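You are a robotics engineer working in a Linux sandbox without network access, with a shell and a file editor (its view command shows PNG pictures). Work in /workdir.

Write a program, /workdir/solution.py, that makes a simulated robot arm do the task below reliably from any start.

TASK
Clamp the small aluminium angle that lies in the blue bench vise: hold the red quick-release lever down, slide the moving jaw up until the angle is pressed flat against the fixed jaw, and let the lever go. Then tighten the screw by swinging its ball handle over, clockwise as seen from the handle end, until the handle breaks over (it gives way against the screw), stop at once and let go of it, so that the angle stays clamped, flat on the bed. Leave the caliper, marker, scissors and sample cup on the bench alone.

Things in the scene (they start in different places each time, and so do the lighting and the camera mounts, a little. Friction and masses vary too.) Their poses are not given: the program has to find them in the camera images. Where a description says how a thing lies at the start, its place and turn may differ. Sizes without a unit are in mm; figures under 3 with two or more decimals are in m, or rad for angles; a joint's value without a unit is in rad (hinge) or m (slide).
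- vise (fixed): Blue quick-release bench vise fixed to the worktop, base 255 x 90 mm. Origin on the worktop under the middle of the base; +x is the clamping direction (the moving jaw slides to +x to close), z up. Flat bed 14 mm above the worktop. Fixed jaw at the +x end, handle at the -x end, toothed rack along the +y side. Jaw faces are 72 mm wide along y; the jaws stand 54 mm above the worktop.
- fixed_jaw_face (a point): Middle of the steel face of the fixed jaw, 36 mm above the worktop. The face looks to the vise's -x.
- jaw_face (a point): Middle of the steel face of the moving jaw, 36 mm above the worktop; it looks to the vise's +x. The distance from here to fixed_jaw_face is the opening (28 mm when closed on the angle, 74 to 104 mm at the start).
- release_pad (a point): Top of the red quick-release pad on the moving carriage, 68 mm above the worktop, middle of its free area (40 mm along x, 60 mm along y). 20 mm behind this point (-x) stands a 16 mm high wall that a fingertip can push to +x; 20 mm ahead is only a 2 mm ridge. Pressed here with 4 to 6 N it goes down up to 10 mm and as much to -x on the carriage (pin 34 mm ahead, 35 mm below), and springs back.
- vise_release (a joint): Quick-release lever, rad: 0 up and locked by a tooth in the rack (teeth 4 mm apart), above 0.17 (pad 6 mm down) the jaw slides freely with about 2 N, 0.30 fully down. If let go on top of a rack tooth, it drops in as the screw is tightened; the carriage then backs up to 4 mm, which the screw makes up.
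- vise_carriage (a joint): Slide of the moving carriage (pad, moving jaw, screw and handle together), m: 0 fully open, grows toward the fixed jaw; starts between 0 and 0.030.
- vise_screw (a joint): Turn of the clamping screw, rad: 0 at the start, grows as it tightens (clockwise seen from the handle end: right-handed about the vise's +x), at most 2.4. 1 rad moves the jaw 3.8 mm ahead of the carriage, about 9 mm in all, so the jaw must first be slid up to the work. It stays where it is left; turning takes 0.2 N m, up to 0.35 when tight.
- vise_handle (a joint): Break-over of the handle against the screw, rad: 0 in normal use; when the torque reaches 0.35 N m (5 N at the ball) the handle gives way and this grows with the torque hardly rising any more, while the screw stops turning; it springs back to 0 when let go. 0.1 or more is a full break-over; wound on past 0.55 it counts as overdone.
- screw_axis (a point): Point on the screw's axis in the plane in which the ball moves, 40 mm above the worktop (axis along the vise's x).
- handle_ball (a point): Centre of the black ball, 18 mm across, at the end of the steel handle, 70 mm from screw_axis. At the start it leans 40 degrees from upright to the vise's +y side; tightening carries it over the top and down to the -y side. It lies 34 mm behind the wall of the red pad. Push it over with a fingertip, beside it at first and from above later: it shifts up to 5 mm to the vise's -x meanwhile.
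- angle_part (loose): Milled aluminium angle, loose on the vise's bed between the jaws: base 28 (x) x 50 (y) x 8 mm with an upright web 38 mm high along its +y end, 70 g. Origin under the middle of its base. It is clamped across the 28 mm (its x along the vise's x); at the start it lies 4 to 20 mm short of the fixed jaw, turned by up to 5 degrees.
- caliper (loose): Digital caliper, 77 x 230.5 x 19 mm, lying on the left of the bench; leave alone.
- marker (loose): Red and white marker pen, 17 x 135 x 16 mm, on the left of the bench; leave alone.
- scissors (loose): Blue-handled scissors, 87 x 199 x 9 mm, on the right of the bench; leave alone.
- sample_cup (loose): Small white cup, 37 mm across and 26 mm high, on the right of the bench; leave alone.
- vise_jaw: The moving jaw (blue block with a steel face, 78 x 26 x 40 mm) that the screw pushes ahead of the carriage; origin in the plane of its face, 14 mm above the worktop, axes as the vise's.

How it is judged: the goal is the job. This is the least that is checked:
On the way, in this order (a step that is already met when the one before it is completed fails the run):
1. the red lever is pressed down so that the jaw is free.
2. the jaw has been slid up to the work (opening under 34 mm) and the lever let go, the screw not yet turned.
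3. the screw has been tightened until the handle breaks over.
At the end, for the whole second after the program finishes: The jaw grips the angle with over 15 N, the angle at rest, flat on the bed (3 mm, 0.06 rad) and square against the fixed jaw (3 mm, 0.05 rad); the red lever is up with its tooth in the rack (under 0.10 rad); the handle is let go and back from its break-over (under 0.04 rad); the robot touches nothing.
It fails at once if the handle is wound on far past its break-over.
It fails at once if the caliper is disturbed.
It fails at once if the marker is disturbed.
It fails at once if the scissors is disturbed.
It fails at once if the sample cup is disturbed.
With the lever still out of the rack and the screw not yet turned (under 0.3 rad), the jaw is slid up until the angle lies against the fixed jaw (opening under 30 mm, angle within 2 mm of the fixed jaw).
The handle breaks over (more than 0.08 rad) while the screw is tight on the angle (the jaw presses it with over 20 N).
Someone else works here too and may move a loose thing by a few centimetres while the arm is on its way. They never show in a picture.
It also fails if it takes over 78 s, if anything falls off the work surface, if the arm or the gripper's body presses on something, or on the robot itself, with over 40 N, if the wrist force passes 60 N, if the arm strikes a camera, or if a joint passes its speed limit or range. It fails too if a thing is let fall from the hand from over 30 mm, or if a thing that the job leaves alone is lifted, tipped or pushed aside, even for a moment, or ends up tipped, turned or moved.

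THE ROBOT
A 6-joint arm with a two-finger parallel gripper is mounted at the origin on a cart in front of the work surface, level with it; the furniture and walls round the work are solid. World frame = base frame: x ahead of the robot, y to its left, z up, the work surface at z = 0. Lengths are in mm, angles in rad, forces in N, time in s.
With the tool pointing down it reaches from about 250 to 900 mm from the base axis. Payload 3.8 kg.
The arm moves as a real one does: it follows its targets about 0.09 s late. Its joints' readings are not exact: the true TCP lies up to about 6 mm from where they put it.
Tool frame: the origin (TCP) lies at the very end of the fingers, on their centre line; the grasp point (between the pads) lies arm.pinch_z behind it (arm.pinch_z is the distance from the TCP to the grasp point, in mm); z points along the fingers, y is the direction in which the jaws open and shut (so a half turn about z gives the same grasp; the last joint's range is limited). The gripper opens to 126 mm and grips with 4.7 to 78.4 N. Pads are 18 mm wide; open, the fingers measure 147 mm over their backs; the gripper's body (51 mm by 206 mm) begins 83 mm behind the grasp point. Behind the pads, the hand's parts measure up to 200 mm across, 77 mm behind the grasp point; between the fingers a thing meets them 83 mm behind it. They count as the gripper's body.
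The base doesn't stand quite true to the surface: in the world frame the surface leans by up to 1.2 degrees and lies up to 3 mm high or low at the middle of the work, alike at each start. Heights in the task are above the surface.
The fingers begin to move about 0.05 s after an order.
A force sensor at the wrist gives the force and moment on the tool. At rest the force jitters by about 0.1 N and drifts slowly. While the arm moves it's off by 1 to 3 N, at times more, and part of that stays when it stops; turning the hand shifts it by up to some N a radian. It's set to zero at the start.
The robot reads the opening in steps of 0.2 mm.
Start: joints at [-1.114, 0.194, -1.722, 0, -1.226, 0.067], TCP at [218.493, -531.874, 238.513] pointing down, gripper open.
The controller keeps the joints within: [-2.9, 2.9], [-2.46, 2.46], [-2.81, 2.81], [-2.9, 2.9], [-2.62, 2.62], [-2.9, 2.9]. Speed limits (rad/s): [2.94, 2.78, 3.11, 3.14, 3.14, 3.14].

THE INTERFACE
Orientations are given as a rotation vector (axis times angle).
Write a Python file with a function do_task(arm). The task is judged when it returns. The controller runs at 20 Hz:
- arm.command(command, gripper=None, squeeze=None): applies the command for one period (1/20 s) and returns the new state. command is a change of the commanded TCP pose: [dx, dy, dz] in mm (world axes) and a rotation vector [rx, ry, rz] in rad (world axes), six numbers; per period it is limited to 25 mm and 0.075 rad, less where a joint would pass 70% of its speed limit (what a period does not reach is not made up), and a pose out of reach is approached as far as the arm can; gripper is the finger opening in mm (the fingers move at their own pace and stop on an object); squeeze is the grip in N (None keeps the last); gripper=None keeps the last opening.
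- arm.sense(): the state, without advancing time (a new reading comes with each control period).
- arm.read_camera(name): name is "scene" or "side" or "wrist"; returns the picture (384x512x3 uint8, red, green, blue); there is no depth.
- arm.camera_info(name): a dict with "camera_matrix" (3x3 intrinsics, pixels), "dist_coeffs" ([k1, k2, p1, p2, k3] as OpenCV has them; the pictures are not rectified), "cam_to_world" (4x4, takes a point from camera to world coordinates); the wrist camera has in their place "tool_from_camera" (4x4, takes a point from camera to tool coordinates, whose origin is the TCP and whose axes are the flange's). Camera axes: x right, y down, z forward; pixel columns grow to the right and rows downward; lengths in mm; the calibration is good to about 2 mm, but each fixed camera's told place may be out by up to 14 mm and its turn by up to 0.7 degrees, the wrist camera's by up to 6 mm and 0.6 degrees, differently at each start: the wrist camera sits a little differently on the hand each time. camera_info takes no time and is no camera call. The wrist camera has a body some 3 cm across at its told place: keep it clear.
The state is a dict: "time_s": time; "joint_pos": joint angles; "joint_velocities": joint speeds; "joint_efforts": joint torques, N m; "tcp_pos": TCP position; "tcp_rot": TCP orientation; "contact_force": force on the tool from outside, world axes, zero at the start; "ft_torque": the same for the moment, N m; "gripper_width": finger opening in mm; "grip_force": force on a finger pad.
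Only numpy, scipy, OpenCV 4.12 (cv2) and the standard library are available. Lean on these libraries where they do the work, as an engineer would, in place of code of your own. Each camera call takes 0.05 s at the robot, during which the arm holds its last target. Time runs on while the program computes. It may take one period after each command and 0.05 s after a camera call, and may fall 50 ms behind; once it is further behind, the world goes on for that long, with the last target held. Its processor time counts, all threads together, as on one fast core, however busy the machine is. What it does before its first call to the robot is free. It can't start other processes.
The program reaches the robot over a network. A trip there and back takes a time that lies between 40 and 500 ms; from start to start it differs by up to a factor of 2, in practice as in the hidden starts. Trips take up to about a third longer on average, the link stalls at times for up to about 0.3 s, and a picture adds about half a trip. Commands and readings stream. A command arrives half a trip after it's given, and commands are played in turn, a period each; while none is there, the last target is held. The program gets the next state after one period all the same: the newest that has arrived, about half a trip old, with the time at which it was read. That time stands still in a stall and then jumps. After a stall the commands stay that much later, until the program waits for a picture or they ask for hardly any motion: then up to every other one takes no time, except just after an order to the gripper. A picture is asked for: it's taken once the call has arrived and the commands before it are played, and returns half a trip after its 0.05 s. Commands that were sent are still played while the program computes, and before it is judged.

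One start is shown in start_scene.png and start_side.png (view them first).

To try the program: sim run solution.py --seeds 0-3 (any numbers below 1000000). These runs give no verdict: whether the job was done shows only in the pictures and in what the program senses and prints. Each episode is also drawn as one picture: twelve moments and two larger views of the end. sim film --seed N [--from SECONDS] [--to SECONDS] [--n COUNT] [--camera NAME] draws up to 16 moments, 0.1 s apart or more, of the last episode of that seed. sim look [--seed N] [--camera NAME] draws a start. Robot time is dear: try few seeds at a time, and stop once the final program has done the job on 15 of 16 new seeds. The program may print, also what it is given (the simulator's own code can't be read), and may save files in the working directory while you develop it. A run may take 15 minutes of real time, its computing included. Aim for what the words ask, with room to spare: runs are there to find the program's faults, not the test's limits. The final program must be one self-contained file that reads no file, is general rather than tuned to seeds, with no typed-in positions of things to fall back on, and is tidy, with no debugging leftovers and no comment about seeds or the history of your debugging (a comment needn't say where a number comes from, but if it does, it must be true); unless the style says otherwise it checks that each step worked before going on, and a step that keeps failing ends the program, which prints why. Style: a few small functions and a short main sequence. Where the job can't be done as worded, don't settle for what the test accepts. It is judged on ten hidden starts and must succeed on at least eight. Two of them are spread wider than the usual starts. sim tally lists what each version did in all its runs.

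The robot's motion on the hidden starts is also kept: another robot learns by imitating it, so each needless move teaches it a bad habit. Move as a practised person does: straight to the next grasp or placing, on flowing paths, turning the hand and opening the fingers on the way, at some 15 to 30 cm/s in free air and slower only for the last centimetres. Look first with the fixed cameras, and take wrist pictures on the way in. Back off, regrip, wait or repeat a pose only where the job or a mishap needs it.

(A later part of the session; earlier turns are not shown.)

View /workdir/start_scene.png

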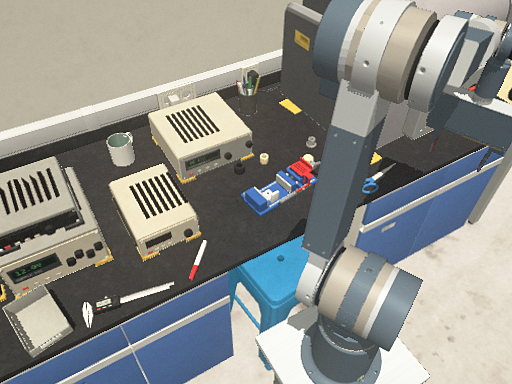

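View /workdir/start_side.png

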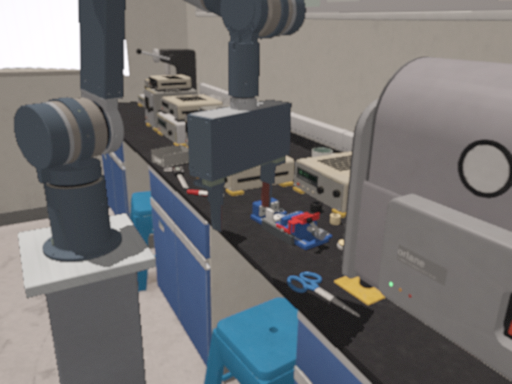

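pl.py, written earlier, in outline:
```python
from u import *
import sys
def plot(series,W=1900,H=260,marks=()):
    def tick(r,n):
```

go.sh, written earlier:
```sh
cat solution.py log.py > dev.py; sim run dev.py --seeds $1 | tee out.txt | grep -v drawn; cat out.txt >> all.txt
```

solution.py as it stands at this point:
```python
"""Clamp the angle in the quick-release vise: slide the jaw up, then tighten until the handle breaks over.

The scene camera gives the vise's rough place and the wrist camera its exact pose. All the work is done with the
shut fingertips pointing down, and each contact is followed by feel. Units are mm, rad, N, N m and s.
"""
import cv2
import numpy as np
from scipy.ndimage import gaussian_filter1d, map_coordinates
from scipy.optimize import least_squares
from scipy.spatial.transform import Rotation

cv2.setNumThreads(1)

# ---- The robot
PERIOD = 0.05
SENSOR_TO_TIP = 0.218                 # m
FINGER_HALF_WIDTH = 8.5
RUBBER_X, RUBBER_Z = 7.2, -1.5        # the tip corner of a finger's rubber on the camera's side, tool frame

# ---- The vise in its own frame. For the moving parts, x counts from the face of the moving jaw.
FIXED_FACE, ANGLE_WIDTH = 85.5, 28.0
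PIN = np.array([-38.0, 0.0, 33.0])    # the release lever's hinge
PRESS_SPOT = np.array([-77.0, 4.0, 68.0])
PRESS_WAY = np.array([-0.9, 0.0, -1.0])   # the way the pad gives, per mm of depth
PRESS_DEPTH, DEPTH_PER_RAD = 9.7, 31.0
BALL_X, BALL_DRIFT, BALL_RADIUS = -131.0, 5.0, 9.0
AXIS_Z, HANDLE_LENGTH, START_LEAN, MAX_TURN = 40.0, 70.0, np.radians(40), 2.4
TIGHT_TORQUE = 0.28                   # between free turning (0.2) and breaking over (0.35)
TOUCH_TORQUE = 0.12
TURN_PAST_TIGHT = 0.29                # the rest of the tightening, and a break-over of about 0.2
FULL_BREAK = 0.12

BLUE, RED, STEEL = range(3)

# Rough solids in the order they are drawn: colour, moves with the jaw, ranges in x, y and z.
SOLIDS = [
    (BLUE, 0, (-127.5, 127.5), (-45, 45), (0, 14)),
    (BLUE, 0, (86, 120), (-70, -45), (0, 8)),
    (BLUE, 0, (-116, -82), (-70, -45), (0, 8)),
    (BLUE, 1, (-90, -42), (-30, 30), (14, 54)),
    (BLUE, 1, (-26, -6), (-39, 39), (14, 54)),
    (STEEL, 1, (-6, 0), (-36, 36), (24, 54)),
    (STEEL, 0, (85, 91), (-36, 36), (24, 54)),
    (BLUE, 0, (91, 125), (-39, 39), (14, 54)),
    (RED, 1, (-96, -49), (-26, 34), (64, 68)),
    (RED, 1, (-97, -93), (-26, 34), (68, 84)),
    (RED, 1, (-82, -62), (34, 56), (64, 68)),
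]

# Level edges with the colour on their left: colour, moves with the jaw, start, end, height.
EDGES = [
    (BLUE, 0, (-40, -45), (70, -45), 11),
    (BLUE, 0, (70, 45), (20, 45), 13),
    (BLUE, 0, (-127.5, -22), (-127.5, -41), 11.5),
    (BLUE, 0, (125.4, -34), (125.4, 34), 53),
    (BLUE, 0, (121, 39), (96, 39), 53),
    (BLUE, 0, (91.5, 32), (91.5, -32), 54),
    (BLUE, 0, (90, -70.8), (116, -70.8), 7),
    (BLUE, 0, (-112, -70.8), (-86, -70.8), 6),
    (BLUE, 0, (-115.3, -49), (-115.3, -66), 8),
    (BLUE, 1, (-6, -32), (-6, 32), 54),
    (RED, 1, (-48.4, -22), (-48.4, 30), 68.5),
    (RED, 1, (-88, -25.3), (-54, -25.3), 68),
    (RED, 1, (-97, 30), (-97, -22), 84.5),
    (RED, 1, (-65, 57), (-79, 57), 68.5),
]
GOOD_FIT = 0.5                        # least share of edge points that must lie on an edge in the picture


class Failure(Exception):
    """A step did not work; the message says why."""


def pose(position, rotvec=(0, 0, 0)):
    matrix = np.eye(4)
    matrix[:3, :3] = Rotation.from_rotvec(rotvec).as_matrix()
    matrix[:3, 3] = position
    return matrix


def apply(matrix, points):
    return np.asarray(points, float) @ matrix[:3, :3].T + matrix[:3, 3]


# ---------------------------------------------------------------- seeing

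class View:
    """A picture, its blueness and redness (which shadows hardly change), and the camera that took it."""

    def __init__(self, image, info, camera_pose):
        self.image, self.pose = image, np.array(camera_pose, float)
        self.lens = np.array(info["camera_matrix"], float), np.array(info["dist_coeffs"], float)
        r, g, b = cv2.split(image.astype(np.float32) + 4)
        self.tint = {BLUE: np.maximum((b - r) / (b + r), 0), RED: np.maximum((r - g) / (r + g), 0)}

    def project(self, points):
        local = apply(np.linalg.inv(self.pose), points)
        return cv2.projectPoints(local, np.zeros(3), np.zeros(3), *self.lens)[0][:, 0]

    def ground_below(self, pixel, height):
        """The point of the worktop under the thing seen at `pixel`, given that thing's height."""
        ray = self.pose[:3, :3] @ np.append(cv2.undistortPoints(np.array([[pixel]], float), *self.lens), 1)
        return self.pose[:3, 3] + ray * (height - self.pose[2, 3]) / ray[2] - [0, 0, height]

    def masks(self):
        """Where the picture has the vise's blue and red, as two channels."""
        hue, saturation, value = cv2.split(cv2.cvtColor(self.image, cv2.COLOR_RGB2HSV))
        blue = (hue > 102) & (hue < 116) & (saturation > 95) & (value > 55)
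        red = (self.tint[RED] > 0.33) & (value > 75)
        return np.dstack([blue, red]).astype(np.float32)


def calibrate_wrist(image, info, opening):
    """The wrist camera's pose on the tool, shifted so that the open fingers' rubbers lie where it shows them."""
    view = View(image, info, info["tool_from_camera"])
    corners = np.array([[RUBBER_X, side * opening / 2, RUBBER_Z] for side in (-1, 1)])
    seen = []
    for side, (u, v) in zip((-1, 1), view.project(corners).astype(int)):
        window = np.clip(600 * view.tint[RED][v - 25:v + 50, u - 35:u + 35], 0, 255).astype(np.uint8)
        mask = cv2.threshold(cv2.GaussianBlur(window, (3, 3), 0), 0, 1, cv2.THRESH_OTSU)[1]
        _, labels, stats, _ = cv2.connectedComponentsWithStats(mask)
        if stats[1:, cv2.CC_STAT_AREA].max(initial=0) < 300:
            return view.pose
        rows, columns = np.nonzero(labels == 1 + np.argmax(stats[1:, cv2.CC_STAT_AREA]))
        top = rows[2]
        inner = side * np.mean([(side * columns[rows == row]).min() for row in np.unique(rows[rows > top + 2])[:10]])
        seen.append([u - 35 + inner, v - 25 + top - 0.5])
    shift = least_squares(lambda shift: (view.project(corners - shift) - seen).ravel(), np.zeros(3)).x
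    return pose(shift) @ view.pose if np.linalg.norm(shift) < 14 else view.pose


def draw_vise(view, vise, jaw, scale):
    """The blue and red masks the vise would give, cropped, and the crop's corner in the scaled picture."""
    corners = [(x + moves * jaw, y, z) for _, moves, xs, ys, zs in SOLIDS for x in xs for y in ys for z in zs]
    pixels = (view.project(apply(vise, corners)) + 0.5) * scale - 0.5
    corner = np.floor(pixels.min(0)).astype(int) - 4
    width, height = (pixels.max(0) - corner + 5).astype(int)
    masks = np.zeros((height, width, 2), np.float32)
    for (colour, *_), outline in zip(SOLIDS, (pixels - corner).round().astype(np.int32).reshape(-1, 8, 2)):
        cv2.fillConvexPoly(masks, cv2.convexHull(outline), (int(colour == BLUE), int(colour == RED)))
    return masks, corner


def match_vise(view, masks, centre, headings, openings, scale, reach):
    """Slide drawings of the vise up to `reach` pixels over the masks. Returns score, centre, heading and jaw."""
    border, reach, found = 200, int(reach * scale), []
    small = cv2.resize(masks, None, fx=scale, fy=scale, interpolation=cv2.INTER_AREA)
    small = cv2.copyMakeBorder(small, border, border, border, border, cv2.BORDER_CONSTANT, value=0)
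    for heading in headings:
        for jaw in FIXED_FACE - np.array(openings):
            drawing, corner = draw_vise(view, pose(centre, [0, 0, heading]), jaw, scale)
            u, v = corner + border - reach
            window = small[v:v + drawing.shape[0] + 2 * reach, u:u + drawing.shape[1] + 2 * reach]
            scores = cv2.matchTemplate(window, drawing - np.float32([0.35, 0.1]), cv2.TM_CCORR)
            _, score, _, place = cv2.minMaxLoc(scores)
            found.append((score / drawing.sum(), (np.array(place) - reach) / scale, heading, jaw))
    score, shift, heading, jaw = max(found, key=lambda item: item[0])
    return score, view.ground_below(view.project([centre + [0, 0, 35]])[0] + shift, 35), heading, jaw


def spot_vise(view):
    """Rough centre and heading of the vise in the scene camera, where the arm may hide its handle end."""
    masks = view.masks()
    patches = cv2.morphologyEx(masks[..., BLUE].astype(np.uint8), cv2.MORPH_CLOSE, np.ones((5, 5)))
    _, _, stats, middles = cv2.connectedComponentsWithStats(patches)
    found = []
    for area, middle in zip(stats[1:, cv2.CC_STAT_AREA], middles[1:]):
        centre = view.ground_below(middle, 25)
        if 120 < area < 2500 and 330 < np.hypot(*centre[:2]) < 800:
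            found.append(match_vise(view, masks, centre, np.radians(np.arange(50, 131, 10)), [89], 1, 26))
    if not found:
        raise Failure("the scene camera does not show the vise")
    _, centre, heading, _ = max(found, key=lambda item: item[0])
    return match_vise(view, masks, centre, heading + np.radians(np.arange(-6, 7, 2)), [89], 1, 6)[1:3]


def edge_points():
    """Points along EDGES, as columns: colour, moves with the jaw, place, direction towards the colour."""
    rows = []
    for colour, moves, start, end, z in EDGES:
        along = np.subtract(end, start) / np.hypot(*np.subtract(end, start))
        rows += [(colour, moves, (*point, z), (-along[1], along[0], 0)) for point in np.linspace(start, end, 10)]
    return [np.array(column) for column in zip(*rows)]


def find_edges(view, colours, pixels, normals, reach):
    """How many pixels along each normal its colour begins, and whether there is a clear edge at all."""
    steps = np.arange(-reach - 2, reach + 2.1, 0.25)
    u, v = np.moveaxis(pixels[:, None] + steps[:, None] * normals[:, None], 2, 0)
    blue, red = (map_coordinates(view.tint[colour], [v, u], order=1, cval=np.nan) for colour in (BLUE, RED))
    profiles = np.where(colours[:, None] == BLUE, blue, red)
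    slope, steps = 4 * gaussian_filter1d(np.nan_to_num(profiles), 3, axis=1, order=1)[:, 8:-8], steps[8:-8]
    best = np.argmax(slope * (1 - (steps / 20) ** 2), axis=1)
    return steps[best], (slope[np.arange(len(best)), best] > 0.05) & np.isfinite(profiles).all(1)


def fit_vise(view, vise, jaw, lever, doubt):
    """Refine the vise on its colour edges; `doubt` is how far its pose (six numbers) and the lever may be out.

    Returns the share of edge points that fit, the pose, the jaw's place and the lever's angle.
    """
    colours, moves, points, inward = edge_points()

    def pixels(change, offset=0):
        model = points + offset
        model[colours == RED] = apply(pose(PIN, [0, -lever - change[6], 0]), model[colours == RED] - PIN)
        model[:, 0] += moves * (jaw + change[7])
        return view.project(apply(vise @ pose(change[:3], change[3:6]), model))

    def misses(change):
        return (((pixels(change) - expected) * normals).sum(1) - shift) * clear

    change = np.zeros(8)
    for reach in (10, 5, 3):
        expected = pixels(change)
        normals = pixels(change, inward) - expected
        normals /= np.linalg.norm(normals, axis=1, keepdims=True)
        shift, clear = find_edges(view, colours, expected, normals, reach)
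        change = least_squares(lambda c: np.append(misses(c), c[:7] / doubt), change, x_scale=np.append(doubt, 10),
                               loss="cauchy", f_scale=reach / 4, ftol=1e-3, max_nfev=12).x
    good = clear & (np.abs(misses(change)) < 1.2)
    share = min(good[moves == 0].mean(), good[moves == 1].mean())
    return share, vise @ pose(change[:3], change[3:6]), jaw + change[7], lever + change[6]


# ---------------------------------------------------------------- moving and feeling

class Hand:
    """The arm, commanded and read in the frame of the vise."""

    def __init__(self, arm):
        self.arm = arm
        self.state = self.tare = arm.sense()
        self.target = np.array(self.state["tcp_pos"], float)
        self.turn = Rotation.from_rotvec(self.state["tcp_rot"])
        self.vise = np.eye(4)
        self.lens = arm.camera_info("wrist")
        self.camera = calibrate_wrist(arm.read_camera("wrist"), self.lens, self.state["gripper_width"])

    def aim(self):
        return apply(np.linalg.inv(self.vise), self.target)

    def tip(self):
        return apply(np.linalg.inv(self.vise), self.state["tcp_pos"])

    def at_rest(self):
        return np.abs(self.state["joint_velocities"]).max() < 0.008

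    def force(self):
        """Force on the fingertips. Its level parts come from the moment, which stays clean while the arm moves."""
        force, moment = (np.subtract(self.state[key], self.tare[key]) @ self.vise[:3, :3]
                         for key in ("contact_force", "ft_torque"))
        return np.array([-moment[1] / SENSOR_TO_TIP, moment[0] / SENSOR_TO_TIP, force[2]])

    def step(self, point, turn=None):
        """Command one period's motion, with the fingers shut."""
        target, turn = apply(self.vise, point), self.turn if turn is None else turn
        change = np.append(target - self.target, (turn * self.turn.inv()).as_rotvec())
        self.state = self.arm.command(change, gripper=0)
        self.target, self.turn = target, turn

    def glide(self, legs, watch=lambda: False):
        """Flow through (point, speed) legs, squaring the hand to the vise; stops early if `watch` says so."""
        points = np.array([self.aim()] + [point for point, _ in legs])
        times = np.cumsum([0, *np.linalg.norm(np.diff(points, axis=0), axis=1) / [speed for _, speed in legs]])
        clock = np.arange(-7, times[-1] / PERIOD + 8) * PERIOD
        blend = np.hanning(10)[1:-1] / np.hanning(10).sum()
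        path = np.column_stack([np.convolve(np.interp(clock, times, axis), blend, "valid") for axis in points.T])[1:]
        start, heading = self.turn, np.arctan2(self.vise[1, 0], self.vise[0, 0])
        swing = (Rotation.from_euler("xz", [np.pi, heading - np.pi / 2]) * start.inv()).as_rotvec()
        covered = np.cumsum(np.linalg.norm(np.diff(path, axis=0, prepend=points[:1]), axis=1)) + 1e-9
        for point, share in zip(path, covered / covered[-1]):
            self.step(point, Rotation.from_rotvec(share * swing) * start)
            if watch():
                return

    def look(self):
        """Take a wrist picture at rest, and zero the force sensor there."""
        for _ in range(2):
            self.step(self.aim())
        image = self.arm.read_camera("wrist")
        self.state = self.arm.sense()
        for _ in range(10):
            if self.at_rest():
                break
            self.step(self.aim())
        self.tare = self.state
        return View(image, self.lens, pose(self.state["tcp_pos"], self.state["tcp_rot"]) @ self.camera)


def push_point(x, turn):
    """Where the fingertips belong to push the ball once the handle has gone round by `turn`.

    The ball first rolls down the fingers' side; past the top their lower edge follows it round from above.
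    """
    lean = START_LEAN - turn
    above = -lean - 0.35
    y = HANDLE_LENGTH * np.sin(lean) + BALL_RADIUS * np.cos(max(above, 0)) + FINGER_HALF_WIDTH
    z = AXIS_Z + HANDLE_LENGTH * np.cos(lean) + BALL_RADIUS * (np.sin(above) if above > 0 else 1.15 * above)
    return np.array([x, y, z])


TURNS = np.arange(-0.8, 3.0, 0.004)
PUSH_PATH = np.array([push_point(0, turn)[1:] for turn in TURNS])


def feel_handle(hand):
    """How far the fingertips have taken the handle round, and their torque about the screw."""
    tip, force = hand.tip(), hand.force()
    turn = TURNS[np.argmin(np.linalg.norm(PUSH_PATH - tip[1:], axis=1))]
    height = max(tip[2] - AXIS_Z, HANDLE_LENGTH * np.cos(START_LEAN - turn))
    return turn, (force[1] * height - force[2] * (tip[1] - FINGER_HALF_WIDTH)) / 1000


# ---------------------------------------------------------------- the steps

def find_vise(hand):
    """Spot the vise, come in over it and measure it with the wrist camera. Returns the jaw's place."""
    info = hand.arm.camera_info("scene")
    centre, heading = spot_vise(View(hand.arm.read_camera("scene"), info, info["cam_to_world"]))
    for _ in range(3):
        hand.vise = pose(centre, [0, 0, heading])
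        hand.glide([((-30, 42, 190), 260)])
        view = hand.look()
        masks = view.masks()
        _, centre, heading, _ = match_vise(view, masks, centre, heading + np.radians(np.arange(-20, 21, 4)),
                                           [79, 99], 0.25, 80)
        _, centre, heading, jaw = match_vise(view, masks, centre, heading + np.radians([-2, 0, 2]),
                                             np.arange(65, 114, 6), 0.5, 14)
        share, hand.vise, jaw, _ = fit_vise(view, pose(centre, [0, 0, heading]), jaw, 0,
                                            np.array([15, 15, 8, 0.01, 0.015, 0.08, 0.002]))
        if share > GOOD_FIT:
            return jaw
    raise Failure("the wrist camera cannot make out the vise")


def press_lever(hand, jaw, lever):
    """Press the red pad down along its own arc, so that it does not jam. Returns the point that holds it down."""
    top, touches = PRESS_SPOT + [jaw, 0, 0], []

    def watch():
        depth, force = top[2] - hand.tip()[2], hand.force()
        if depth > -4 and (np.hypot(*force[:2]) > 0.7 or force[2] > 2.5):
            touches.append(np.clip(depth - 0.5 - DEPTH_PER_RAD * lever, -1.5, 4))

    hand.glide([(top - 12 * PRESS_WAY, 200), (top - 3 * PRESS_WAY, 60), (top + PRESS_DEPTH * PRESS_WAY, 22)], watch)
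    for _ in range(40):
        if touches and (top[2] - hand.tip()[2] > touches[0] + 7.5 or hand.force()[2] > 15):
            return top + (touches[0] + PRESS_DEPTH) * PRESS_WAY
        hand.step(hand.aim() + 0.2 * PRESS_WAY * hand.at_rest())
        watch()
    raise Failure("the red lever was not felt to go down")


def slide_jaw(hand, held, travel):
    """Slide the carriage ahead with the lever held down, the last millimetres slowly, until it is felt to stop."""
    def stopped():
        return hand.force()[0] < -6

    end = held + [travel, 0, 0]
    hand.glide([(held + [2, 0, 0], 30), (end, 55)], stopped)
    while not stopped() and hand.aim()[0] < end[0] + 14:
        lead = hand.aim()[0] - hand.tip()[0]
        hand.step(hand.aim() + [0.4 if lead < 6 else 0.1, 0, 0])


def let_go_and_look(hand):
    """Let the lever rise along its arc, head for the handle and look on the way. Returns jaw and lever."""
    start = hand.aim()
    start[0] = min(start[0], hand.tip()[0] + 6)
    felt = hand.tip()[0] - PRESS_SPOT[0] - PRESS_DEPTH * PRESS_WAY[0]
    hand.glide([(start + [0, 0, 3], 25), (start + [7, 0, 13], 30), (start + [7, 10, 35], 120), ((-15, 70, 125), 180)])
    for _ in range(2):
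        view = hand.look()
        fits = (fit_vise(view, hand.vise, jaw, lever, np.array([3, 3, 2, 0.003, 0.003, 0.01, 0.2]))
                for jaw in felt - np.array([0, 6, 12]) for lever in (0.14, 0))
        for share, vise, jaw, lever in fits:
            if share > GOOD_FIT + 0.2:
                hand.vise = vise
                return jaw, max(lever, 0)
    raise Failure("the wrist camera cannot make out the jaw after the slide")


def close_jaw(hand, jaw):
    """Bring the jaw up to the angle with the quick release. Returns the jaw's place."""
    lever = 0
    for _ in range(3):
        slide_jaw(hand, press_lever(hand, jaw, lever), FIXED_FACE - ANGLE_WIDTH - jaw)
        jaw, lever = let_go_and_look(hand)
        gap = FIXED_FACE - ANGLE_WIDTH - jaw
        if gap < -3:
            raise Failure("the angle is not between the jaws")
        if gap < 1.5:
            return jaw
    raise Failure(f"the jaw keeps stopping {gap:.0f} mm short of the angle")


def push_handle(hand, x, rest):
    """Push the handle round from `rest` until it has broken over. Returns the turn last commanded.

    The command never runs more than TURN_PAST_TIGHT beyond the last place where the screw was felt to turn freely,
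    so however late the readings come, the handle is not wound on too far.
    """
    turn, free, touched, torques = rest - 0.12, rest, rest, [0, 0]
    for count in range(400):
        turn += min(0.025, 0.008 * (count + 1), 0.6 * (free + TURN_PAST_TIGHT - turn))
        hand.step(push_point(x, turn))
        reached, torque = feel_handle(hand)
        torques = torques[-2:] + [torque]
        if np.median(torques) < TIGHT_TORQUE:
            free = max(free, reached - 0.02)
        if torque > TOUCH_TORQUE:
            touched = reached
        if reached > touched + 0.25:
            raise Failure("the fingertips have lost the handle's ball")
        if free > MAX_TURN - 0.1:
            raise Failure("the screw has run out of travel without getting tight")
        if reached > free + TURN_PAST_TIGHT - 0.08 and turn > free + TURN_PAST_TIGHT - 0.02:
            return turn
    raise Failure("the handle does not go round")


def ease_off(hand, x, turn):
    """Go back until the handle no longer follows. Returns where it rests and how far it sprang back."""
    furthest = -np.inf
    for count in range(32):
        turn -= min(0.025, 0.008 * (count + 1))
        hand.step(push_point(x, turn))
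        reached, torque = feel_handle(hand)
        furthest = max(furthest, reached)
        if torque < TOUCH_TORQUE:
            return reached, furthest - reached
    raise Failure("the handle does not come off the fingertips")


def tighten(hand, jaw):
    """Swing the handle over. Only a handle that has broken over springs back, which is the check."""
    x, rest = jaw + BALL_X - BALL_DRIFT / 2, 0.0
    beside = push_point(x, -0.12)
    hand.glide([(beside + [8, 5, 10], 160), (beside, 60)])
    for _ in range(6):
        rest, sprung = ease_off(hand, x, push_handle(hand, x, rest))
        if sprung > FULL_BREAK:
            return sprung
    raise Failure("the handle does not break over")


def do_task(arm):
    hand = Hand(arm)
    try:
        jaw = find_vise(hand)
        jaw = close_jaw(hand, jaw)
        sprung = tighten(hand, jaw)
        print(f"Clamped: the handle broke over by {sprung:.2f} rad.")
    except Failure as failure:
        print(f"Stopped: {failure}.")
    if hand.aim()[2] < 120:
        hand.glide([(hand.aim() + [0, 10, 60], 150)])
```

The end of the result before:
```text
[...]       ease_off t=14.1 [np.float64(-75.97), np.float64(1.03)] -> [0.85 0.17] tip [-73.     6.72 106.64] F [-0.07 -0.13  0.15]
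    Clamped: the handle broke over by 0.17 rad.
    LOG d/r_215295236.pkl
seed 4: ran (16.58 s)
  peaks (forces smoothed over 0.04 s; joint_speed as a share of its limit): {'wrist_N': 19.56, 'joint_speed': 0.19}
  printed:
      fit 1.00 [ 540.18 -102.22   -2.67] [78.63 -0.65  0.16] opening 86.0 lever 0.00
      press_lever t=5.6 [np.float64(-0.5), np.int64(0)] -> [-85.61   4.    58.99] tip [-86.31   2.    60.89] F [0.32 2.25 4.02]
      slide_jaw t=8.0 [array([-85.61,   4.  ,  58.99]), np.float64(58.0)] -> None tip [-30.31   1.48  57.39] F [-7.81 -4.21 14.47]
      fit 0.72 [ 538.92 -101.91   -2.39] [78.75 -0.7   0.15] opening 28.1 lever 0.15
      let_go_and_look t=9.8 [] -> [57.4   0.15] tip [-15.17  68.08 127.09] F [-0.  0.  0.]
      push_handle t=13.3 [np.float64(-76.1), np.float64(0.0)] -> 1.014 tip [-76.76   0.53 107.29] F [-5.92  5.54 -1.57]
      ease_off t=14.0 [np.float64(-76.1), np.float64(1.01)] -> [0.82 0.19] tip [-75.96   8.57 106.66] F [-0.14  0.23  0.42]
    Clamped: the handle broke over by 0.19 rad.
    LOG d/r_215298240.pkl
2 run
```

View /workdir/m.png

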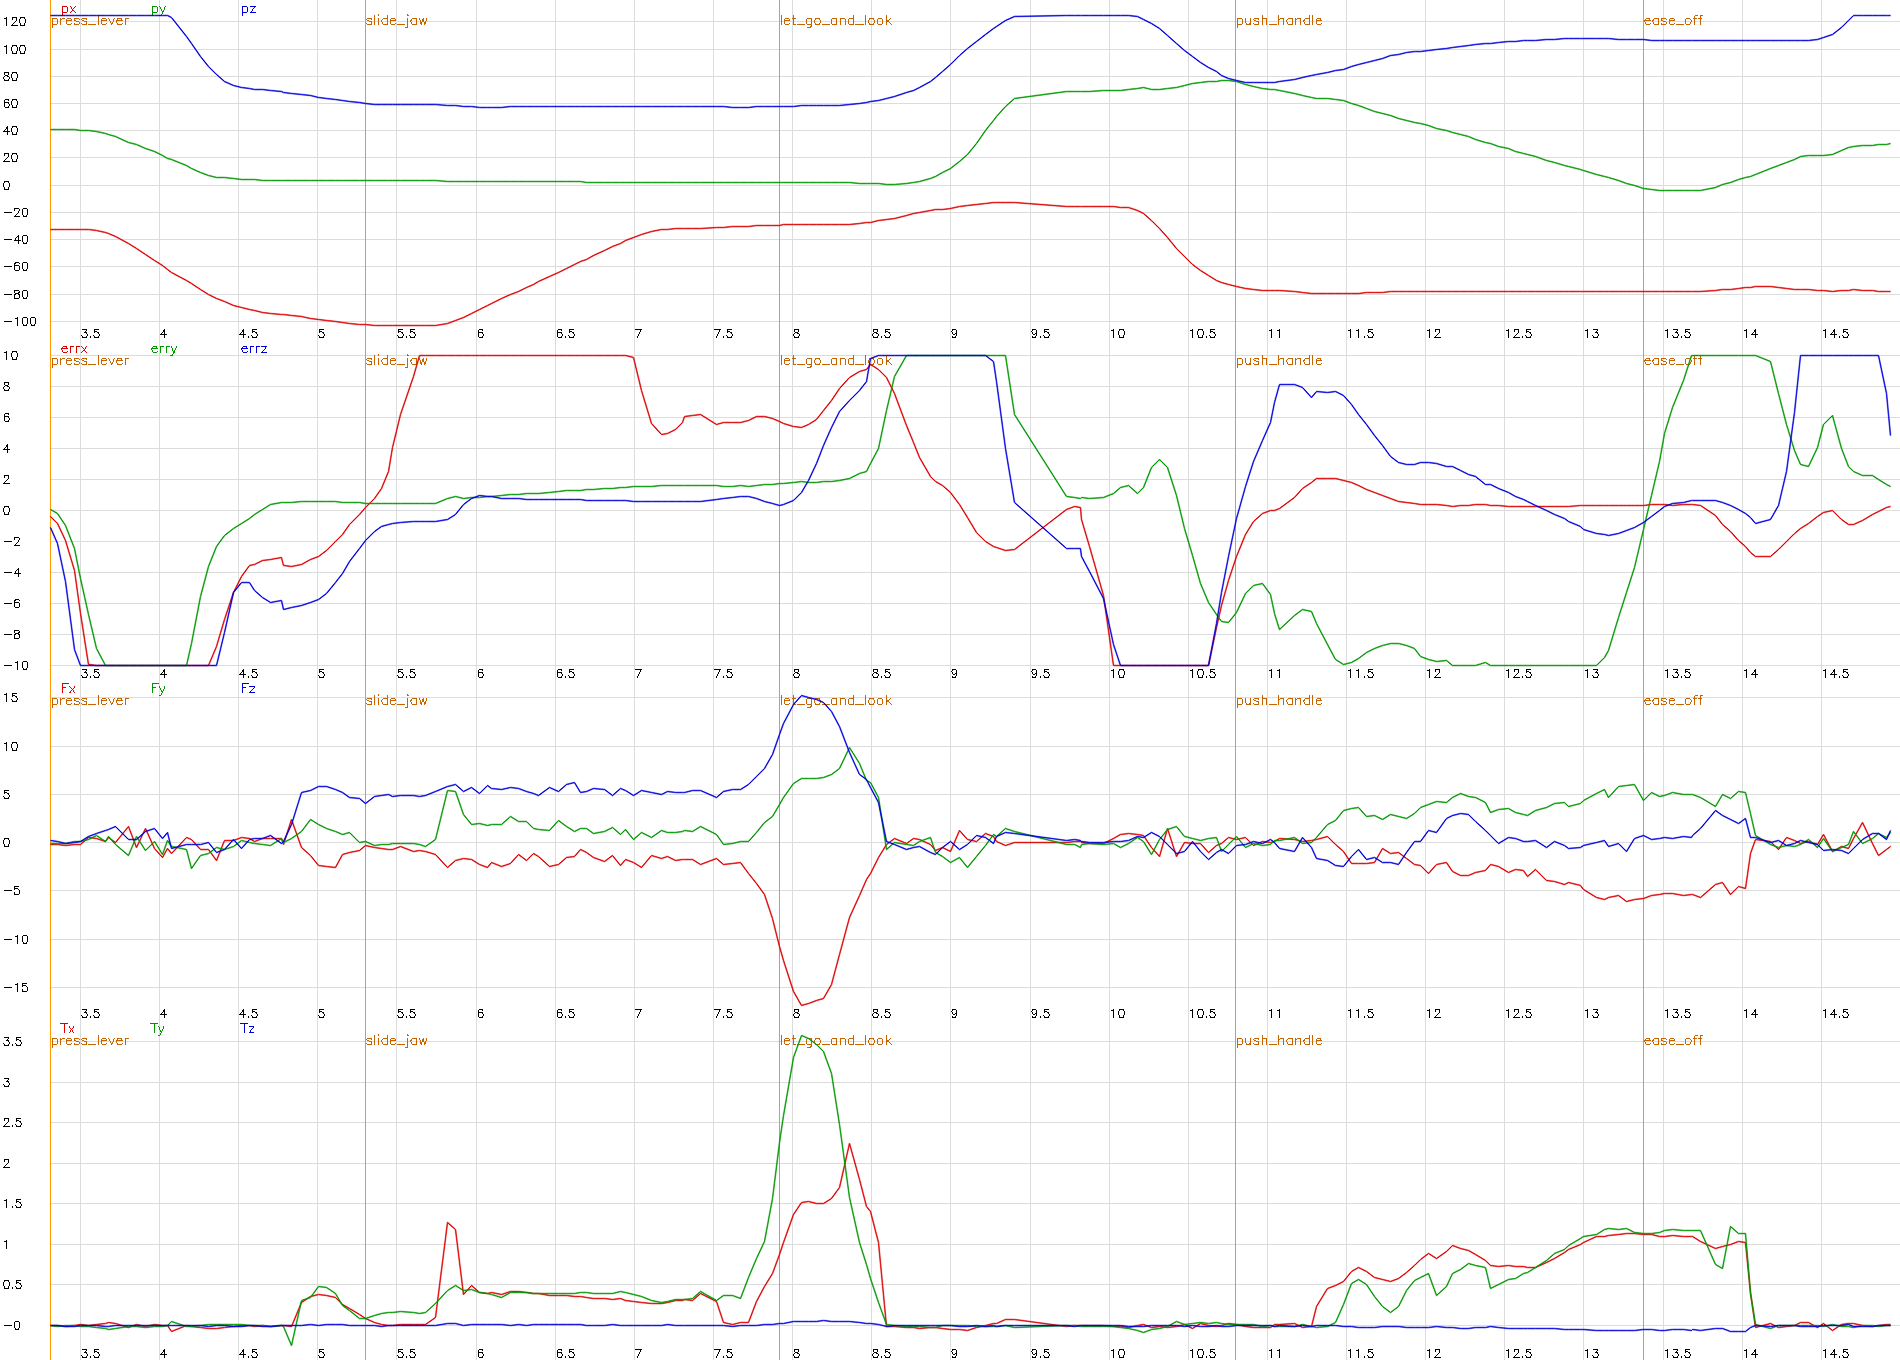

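```bash
cd /workdir; cat > ov.py <<'E'
from pl import *
import solution as S, re
txt=open(sys.argv[1] if len(sys.argv)>1 else 'out.txt').read()
fs=re.findall(r'seed (\d+): .*?LOG (\S+)',txt,re.S)
rows=[];ser=[]
for seed,f in fs:
    L=pickle.load(open(f,'rb')); ims=[I[1][:260,:,::-1].copy() for I in L['I'][2:]]
    ims=[ims[0],ims[min(1,len(ims)-1)],ims[-1]]; cv2.putText(ims[0],seed,(5,20),0,.7,(0,255,255),2); rows.append(np.hstack(ims))
    M=[m for m in L['M'] if m[0]=='push_handle']
    if M:
        m=M[0]; h=S.Hand.__new__(S.Hand); h.vise=m[2]; h.tare=dict(contact_force=m[3],ft_torque=m[5]); A=[]
        for s in L['S'][m[1]:-10]: h.state=s; A.append(S.feel_handle(h))
        A=np.array(A); ser.append((A[:,0],A[:,1],seed))
for k in range(0,len(rows),6): cv2.imwrite('m%d.png'%(2+k//6),np.vstack(rows[k:k+6]))
cv2.imwrite('m.png',np.vstack([plot(ser[k:k+4],W=1500,H=350) for k in range(0,len(ser),4)]))
E
python3 ov.py
```

View /workdir/m.png

View /workdir/m2.png

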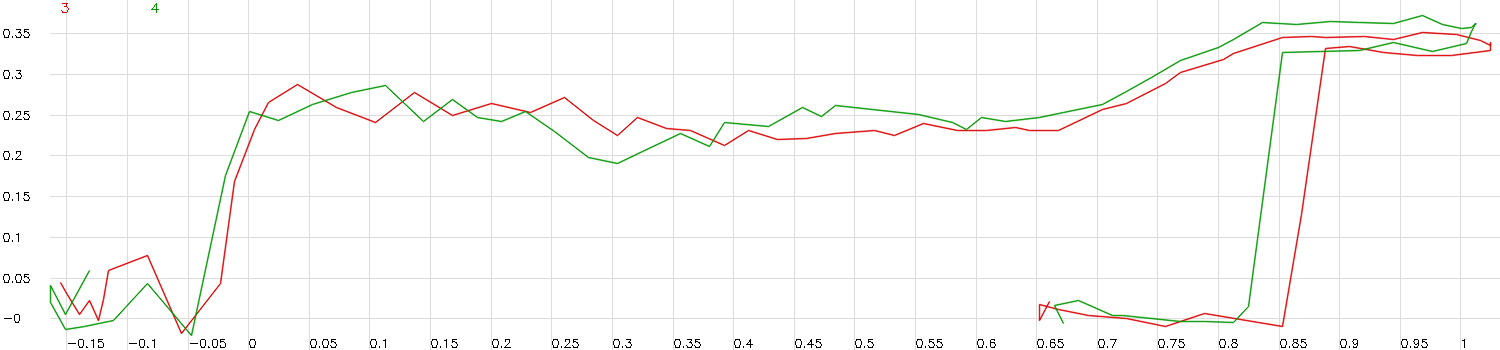

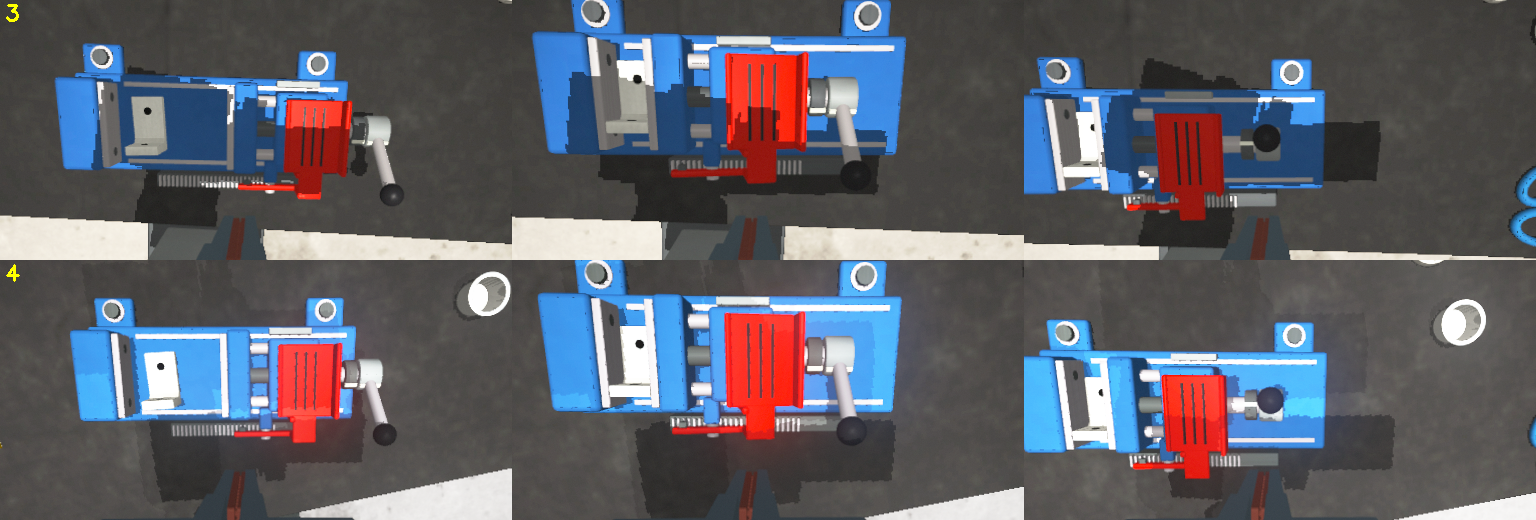

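```bash
cd /workdir; python3 - <<'E'
s=open('solution.py').read()
def rep(a,b):
    global s
    assert a in s,a
    s=s.replace(a,b)
rep("TIGHT_TORQUE = 0.28   ","TIGHT_TORQUE = 0.295  ")
rep("TURN_PAST_TIGHT = 0.29","TURN_PAST_TIGHT = 0.31")
rep("GOOD_FIT = 0.5                        # least share of edge points that must lie on an edge in the picture\n","")
rep("Returns the share of edge points that fit, the pose,","Returns whether enough of the edges fit, the pose,")
rep("""    share = min(good[moves == 0].mean(), good[moves == 1].mean())
    return share, vise""","""    sound = good[moves == 0].mean() > 0.5 and good[moves == 1].mean() > 0.7
    return sound, vise""")
rep("share, hand.vise, jaw, _ =","sound, hand.vise, jaw, _ =")
rep("if share > GOOD_FIT + 0.2:","if sound:")
rep("if share > GOOD_FIT:","if sound:")
rep("for share, vise,","for sound, vise,")
rep("(-15, 70, 125)","(-15, 62, 130)")
open('solution.py','w').write(s)
E
bash go.sh 5,6,10,11,14,20 || true; python3 ov.py
```

View /workdir/m.png

View /workdir/m2.png

```text
seed 5: ran (17.19 s, 0.05 s of it while the program computed)
  peaks (forces smoothed over 0.04 s; joint_speed as a share of its limit): {'wrist_N': 29.28, 'joint_speed': 0.21}
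  printed:
      fit 1.00 [ 463.13 -104.53   -2.45] [83.93 -0.41 -0.09] opening 102.6 lever 0.00
      press_lever t=5.6 [np.float64(-17.08), np.int64(0)] -> [-103.11    4.     57.97] tip [-102.77    3.47   60.05] F [ 0.19 -0.32  3.92]
      slide_jaw t=8.1 [array([-103.11,    4.  ,   57.97]), np.float64(74.58)] -> None tip [-29.74   2.57  57.14] F [-7.56  2.83  8.97]
      fit 1.00 [ 461.18 -105.08   -2.02] [83.81 -0.43 -0.03] opening 28.2 lever 0.16
      let_go_and_look t=10.1 [] -> [57.31  0.16] tip [-14.55  59.91 130.93] F [-0.  0.  0.]
      push_handle t=13.7 [np.float64(-76.19), np.float64(0.0)] -> 1.042 tip [-76.45  -1.83 107.01] F [-5.61  5.46 -0.98]
      ease_off t=14.5 [np.float64(-76.19), np.float64(1.04)] -> [0.86 0.18] tip [-73.97   6.36 106.89] F [-1.79  1.56  0.49]
    Clamped: the handle broke over by 0.18 rad.
    LOG d/r_215372021.pkl
seed 6: ran (16.39 s, 0.17 s of it while the program computed)
  peaks (forces smoothed over 0.04 s; joint_speed as a share of its limit): {'wrist_N': 24.96, 'joint_speed': 0.19}
  printed:
      fit 1.00 [ 473.68 -146.19   -2.75] [86.9  -0.58  0.19] opening 74.7 lever 0.00
      press_lever t=5.1 [np.float64(10.82), np.int64(0)] -> [-75.12   4.    58.06] tip [-75.15   3.54  59.84] F [-0.2   0.05  3.68]
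      slide_jaw t=7.0 [array([-75.12,   4.  ,  58.06]), np.float64(46.68)] -> None tip [-29.97   2.55  57.43] F [-7.14  4.26  8.7 ]
      fit 1.00 [ 471.46 -146.66   -4.65] [86.74 -0.91  0.23] opening 28.1 lever 0.15
      let_go_and_look t=9.1 [] -> [57.45  0.15] tip [-13.89  59.71 132.77] F [-0.  0.  0.]
      push_handle t=12.9 [np.float64(-76.05), np.float64(0.0)] -> 1.094 tip [-76.42  -5.76 106.81] F [-4.17  5.26  0.44]
      ease_off t=13.7 [np.float64(-76.05), np.float64(1.09)] -> [0.88 0.22] tip [-73.11   5.07 106.92] F [ 0.17 -0.1  -0.7 ]
    Clamped: the handle broke over by 0.22 rad.
    LOG d/r_215369542.pkl
seed 10: ran (17.12 s, 0.05 s of it while the program computed)
  peaks (forces smoothed over 0.04 s; joint_speed as a share of its limit): {'wrist_N': 21.29, 'joint_speed': 0.18}
  printed:
      fit 1.00 [ 500.59 -198.2    -4.28] [80.48 -0.81 -0.06] opening 89.6 lever -0.00
      press_lever t=5.4 [np.float64(-4.13), np.int64(0)] -> [-89.9    4.    58.25] tip [-90.18   3.48  59.93] F [-0.82  0.8   4.12]
      slide_jaw t=7.8 [array([-89.9 ,   4.  ,  58.25]), np.float64(61.63)] -> None tip [-29.69   2.38  57.6 ] F [-6.99  3.84  9.77]
      fit 1.00 [ 498.06 -198.66   -3.95] [80.39 -0.99  0.03] opening 27.9 lever 0.15
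      let_go_and_look t=9.7 [] -> [57.61  0.15] tip [-13.99  58.94 132.34] F [-0.  0.  0.]
      push_handle t=13.6 [np.float64(-75.89), np.float64(0.0)] -> 1.094 tip [-75.98  -5.2  106.34] F [-3.83  5.36  0.35]
      ease_off t=14.5 [np.float64(-75.89), np.float64(1.09)] -> [0.87 0.22] tip [-72.1    5.52 106.23] F [ 0.23 -0.11 -0.36]
    Clamped: the handle broke over by 0.22 rad.
    LOG d/r_215369946.pkl
seed 11: ran (15.83 s, 0.11 s of it while the program computed)
  peaks (forces smoothed over 0.04 s; joint_speed as a share of its limit): {'wrist_N': 22.13, 'joint_speed': 0.2}
  printed:
      fit 1.00 [ 449.72 -167.87   -6.06] [100.     0.09  -0.  ] opening 90.2 lever 0.00
      press_lever t=4.9 [np.float64(-4.75), np.int64(0)] -> [-89.13   4.    59.8 ] tip [-88.33   4.1   61.92] F [0.15 3.24 4.48]
      slide_jaw t=7.2 [array([-89.13,   4.  ,  59.8 ]), np.float64(62.25)] -> None tip [-27.89   2.92  60.27] F [-6.96  4.87  8.9 ]
      fit 1.00 [ 451.33 -168.11   -3.28] [100.    -0.    -0.19] opening 28.0 lever 0.15
      let_go_and_look t=8.9 [] -> [57.51  0.15] tip [-14.47  62.07 129.89] F [-0.  0.  0.]
      push_handle t=12.5 [np.float64(-75.99), np.float64(0.0)] -> 1.071 tip [-76.35  -3.3  107.02] F [-3.5   4.81  1.16]
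      ease_off t=13.3 [np.float64(-75.99), np.float64(1.07)] -> [0.86 0.21] tip [-74.06   6.02 106.51] F [-0.03  0.03 -0.42]
    Clamped: the handle broke over by 0.21 rad.
    LOG d/r_215367726.pkl
seed 14: ran (18.88 s, 0.06 s of it while the program computed)
  peaks (forces smoothed over 0.04 s; joint_speed as a share of its limit): {'wrist_N': 21.92, 'joint_speed': 0.19}
  printed:
      fit 1.00 [ 450.84 -237.09   -6.92] [100.62  -0.67  -0.23] opening 85.6 lever -0.00
      press_lever t=4.6 [np.float64(-0.14), np.int64(0)] -> [-84.52   4.    59.8 ] tip [-85.59   4.28  59.84] F [ 1.86  5.13 13.12]
      slide_jaw t=9.9 [array([-84.52,   4.  ,  59.8 ]), np.float64(57.64)] -> None tip [-27.16   3.36  60.3 ] F [-8.09  8.48 14.98]
      fit 1.00 [ 451.89 -238.34   -4.46] [100.63  -0.83  -0.37] opening 28.1 lever 0.15
      let_go_and_look t=11.7 [] -> [57.4   0.15] tip [-13.73  61.7  130.12] F [-0.  0.  0.]
      push_handle t=15.3 [np.float64(-76.1), np.float64(0.0)] -> 1.1 tip [-77.    -6.94 106.7 ] F [-4.63  4.91  1.11]
      ease_off t=16.3 [np.float64(-76.1), np.float64(1.1)] -> [0.84 0.26] tip [-74.19   7.66 106.04] F [ 0.01  0.06 -0.52]
    Clamped: the handle broke over by 0.26 rad.
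    LOG d/r_215396241.pkl
seed 20: ran (17.26 s)
  peaks (forces smoothed over 0.04 s; joint_speed as a share of its limit): {'wrist_N': 19.34, 'joint_speed': 0.21}
  printed:
      fit 1.00 [447.46 -70.2   -3.13] [98.28 -0.73  0.13] opening 98.5 lever -0.00
      press_lever t=5.2 [np.float64(-13.01), np.int64(0)] -> [-97.39   4.    59.8 ] tip [-97.88   3.65  61.53] F [0.18 0.87 3.84]
      slide_jaw t=8.2 [array([-97.39,   4.  ,  59.8 ]), np.float64(70.51)] -> None tip [-28.3    2.18  59.83] F [-6.51  3.11  8.43]
      fit 1.00 [448.66 -70.35  -1.23] [98.23 -0.97  0.08] opening 27.9 lever 0.15
      let_go_and_look t=10.2 [] -> [57.65  0.15] tip [-14.33  62.24 130.43] F [-0.  0.  0.]
      push_handle t=13.8 [np.float64(-75.85), np.float64(0.0)] -> 1.053 tip [-76.5   -2.13 107.35] F [-5.78  5.21  0.36]
      ease_off t=14.7 [np.float64(-75.85), np.float64(1.05)] -> [0.85 0.2 ] tip [-73.89   6.79 107.16] F [ 0.07 -0.18  0.57]
    Clamped: the handle broke over by 0.20 rad.
    LOG d/r_215393511.pkl
6 run
```

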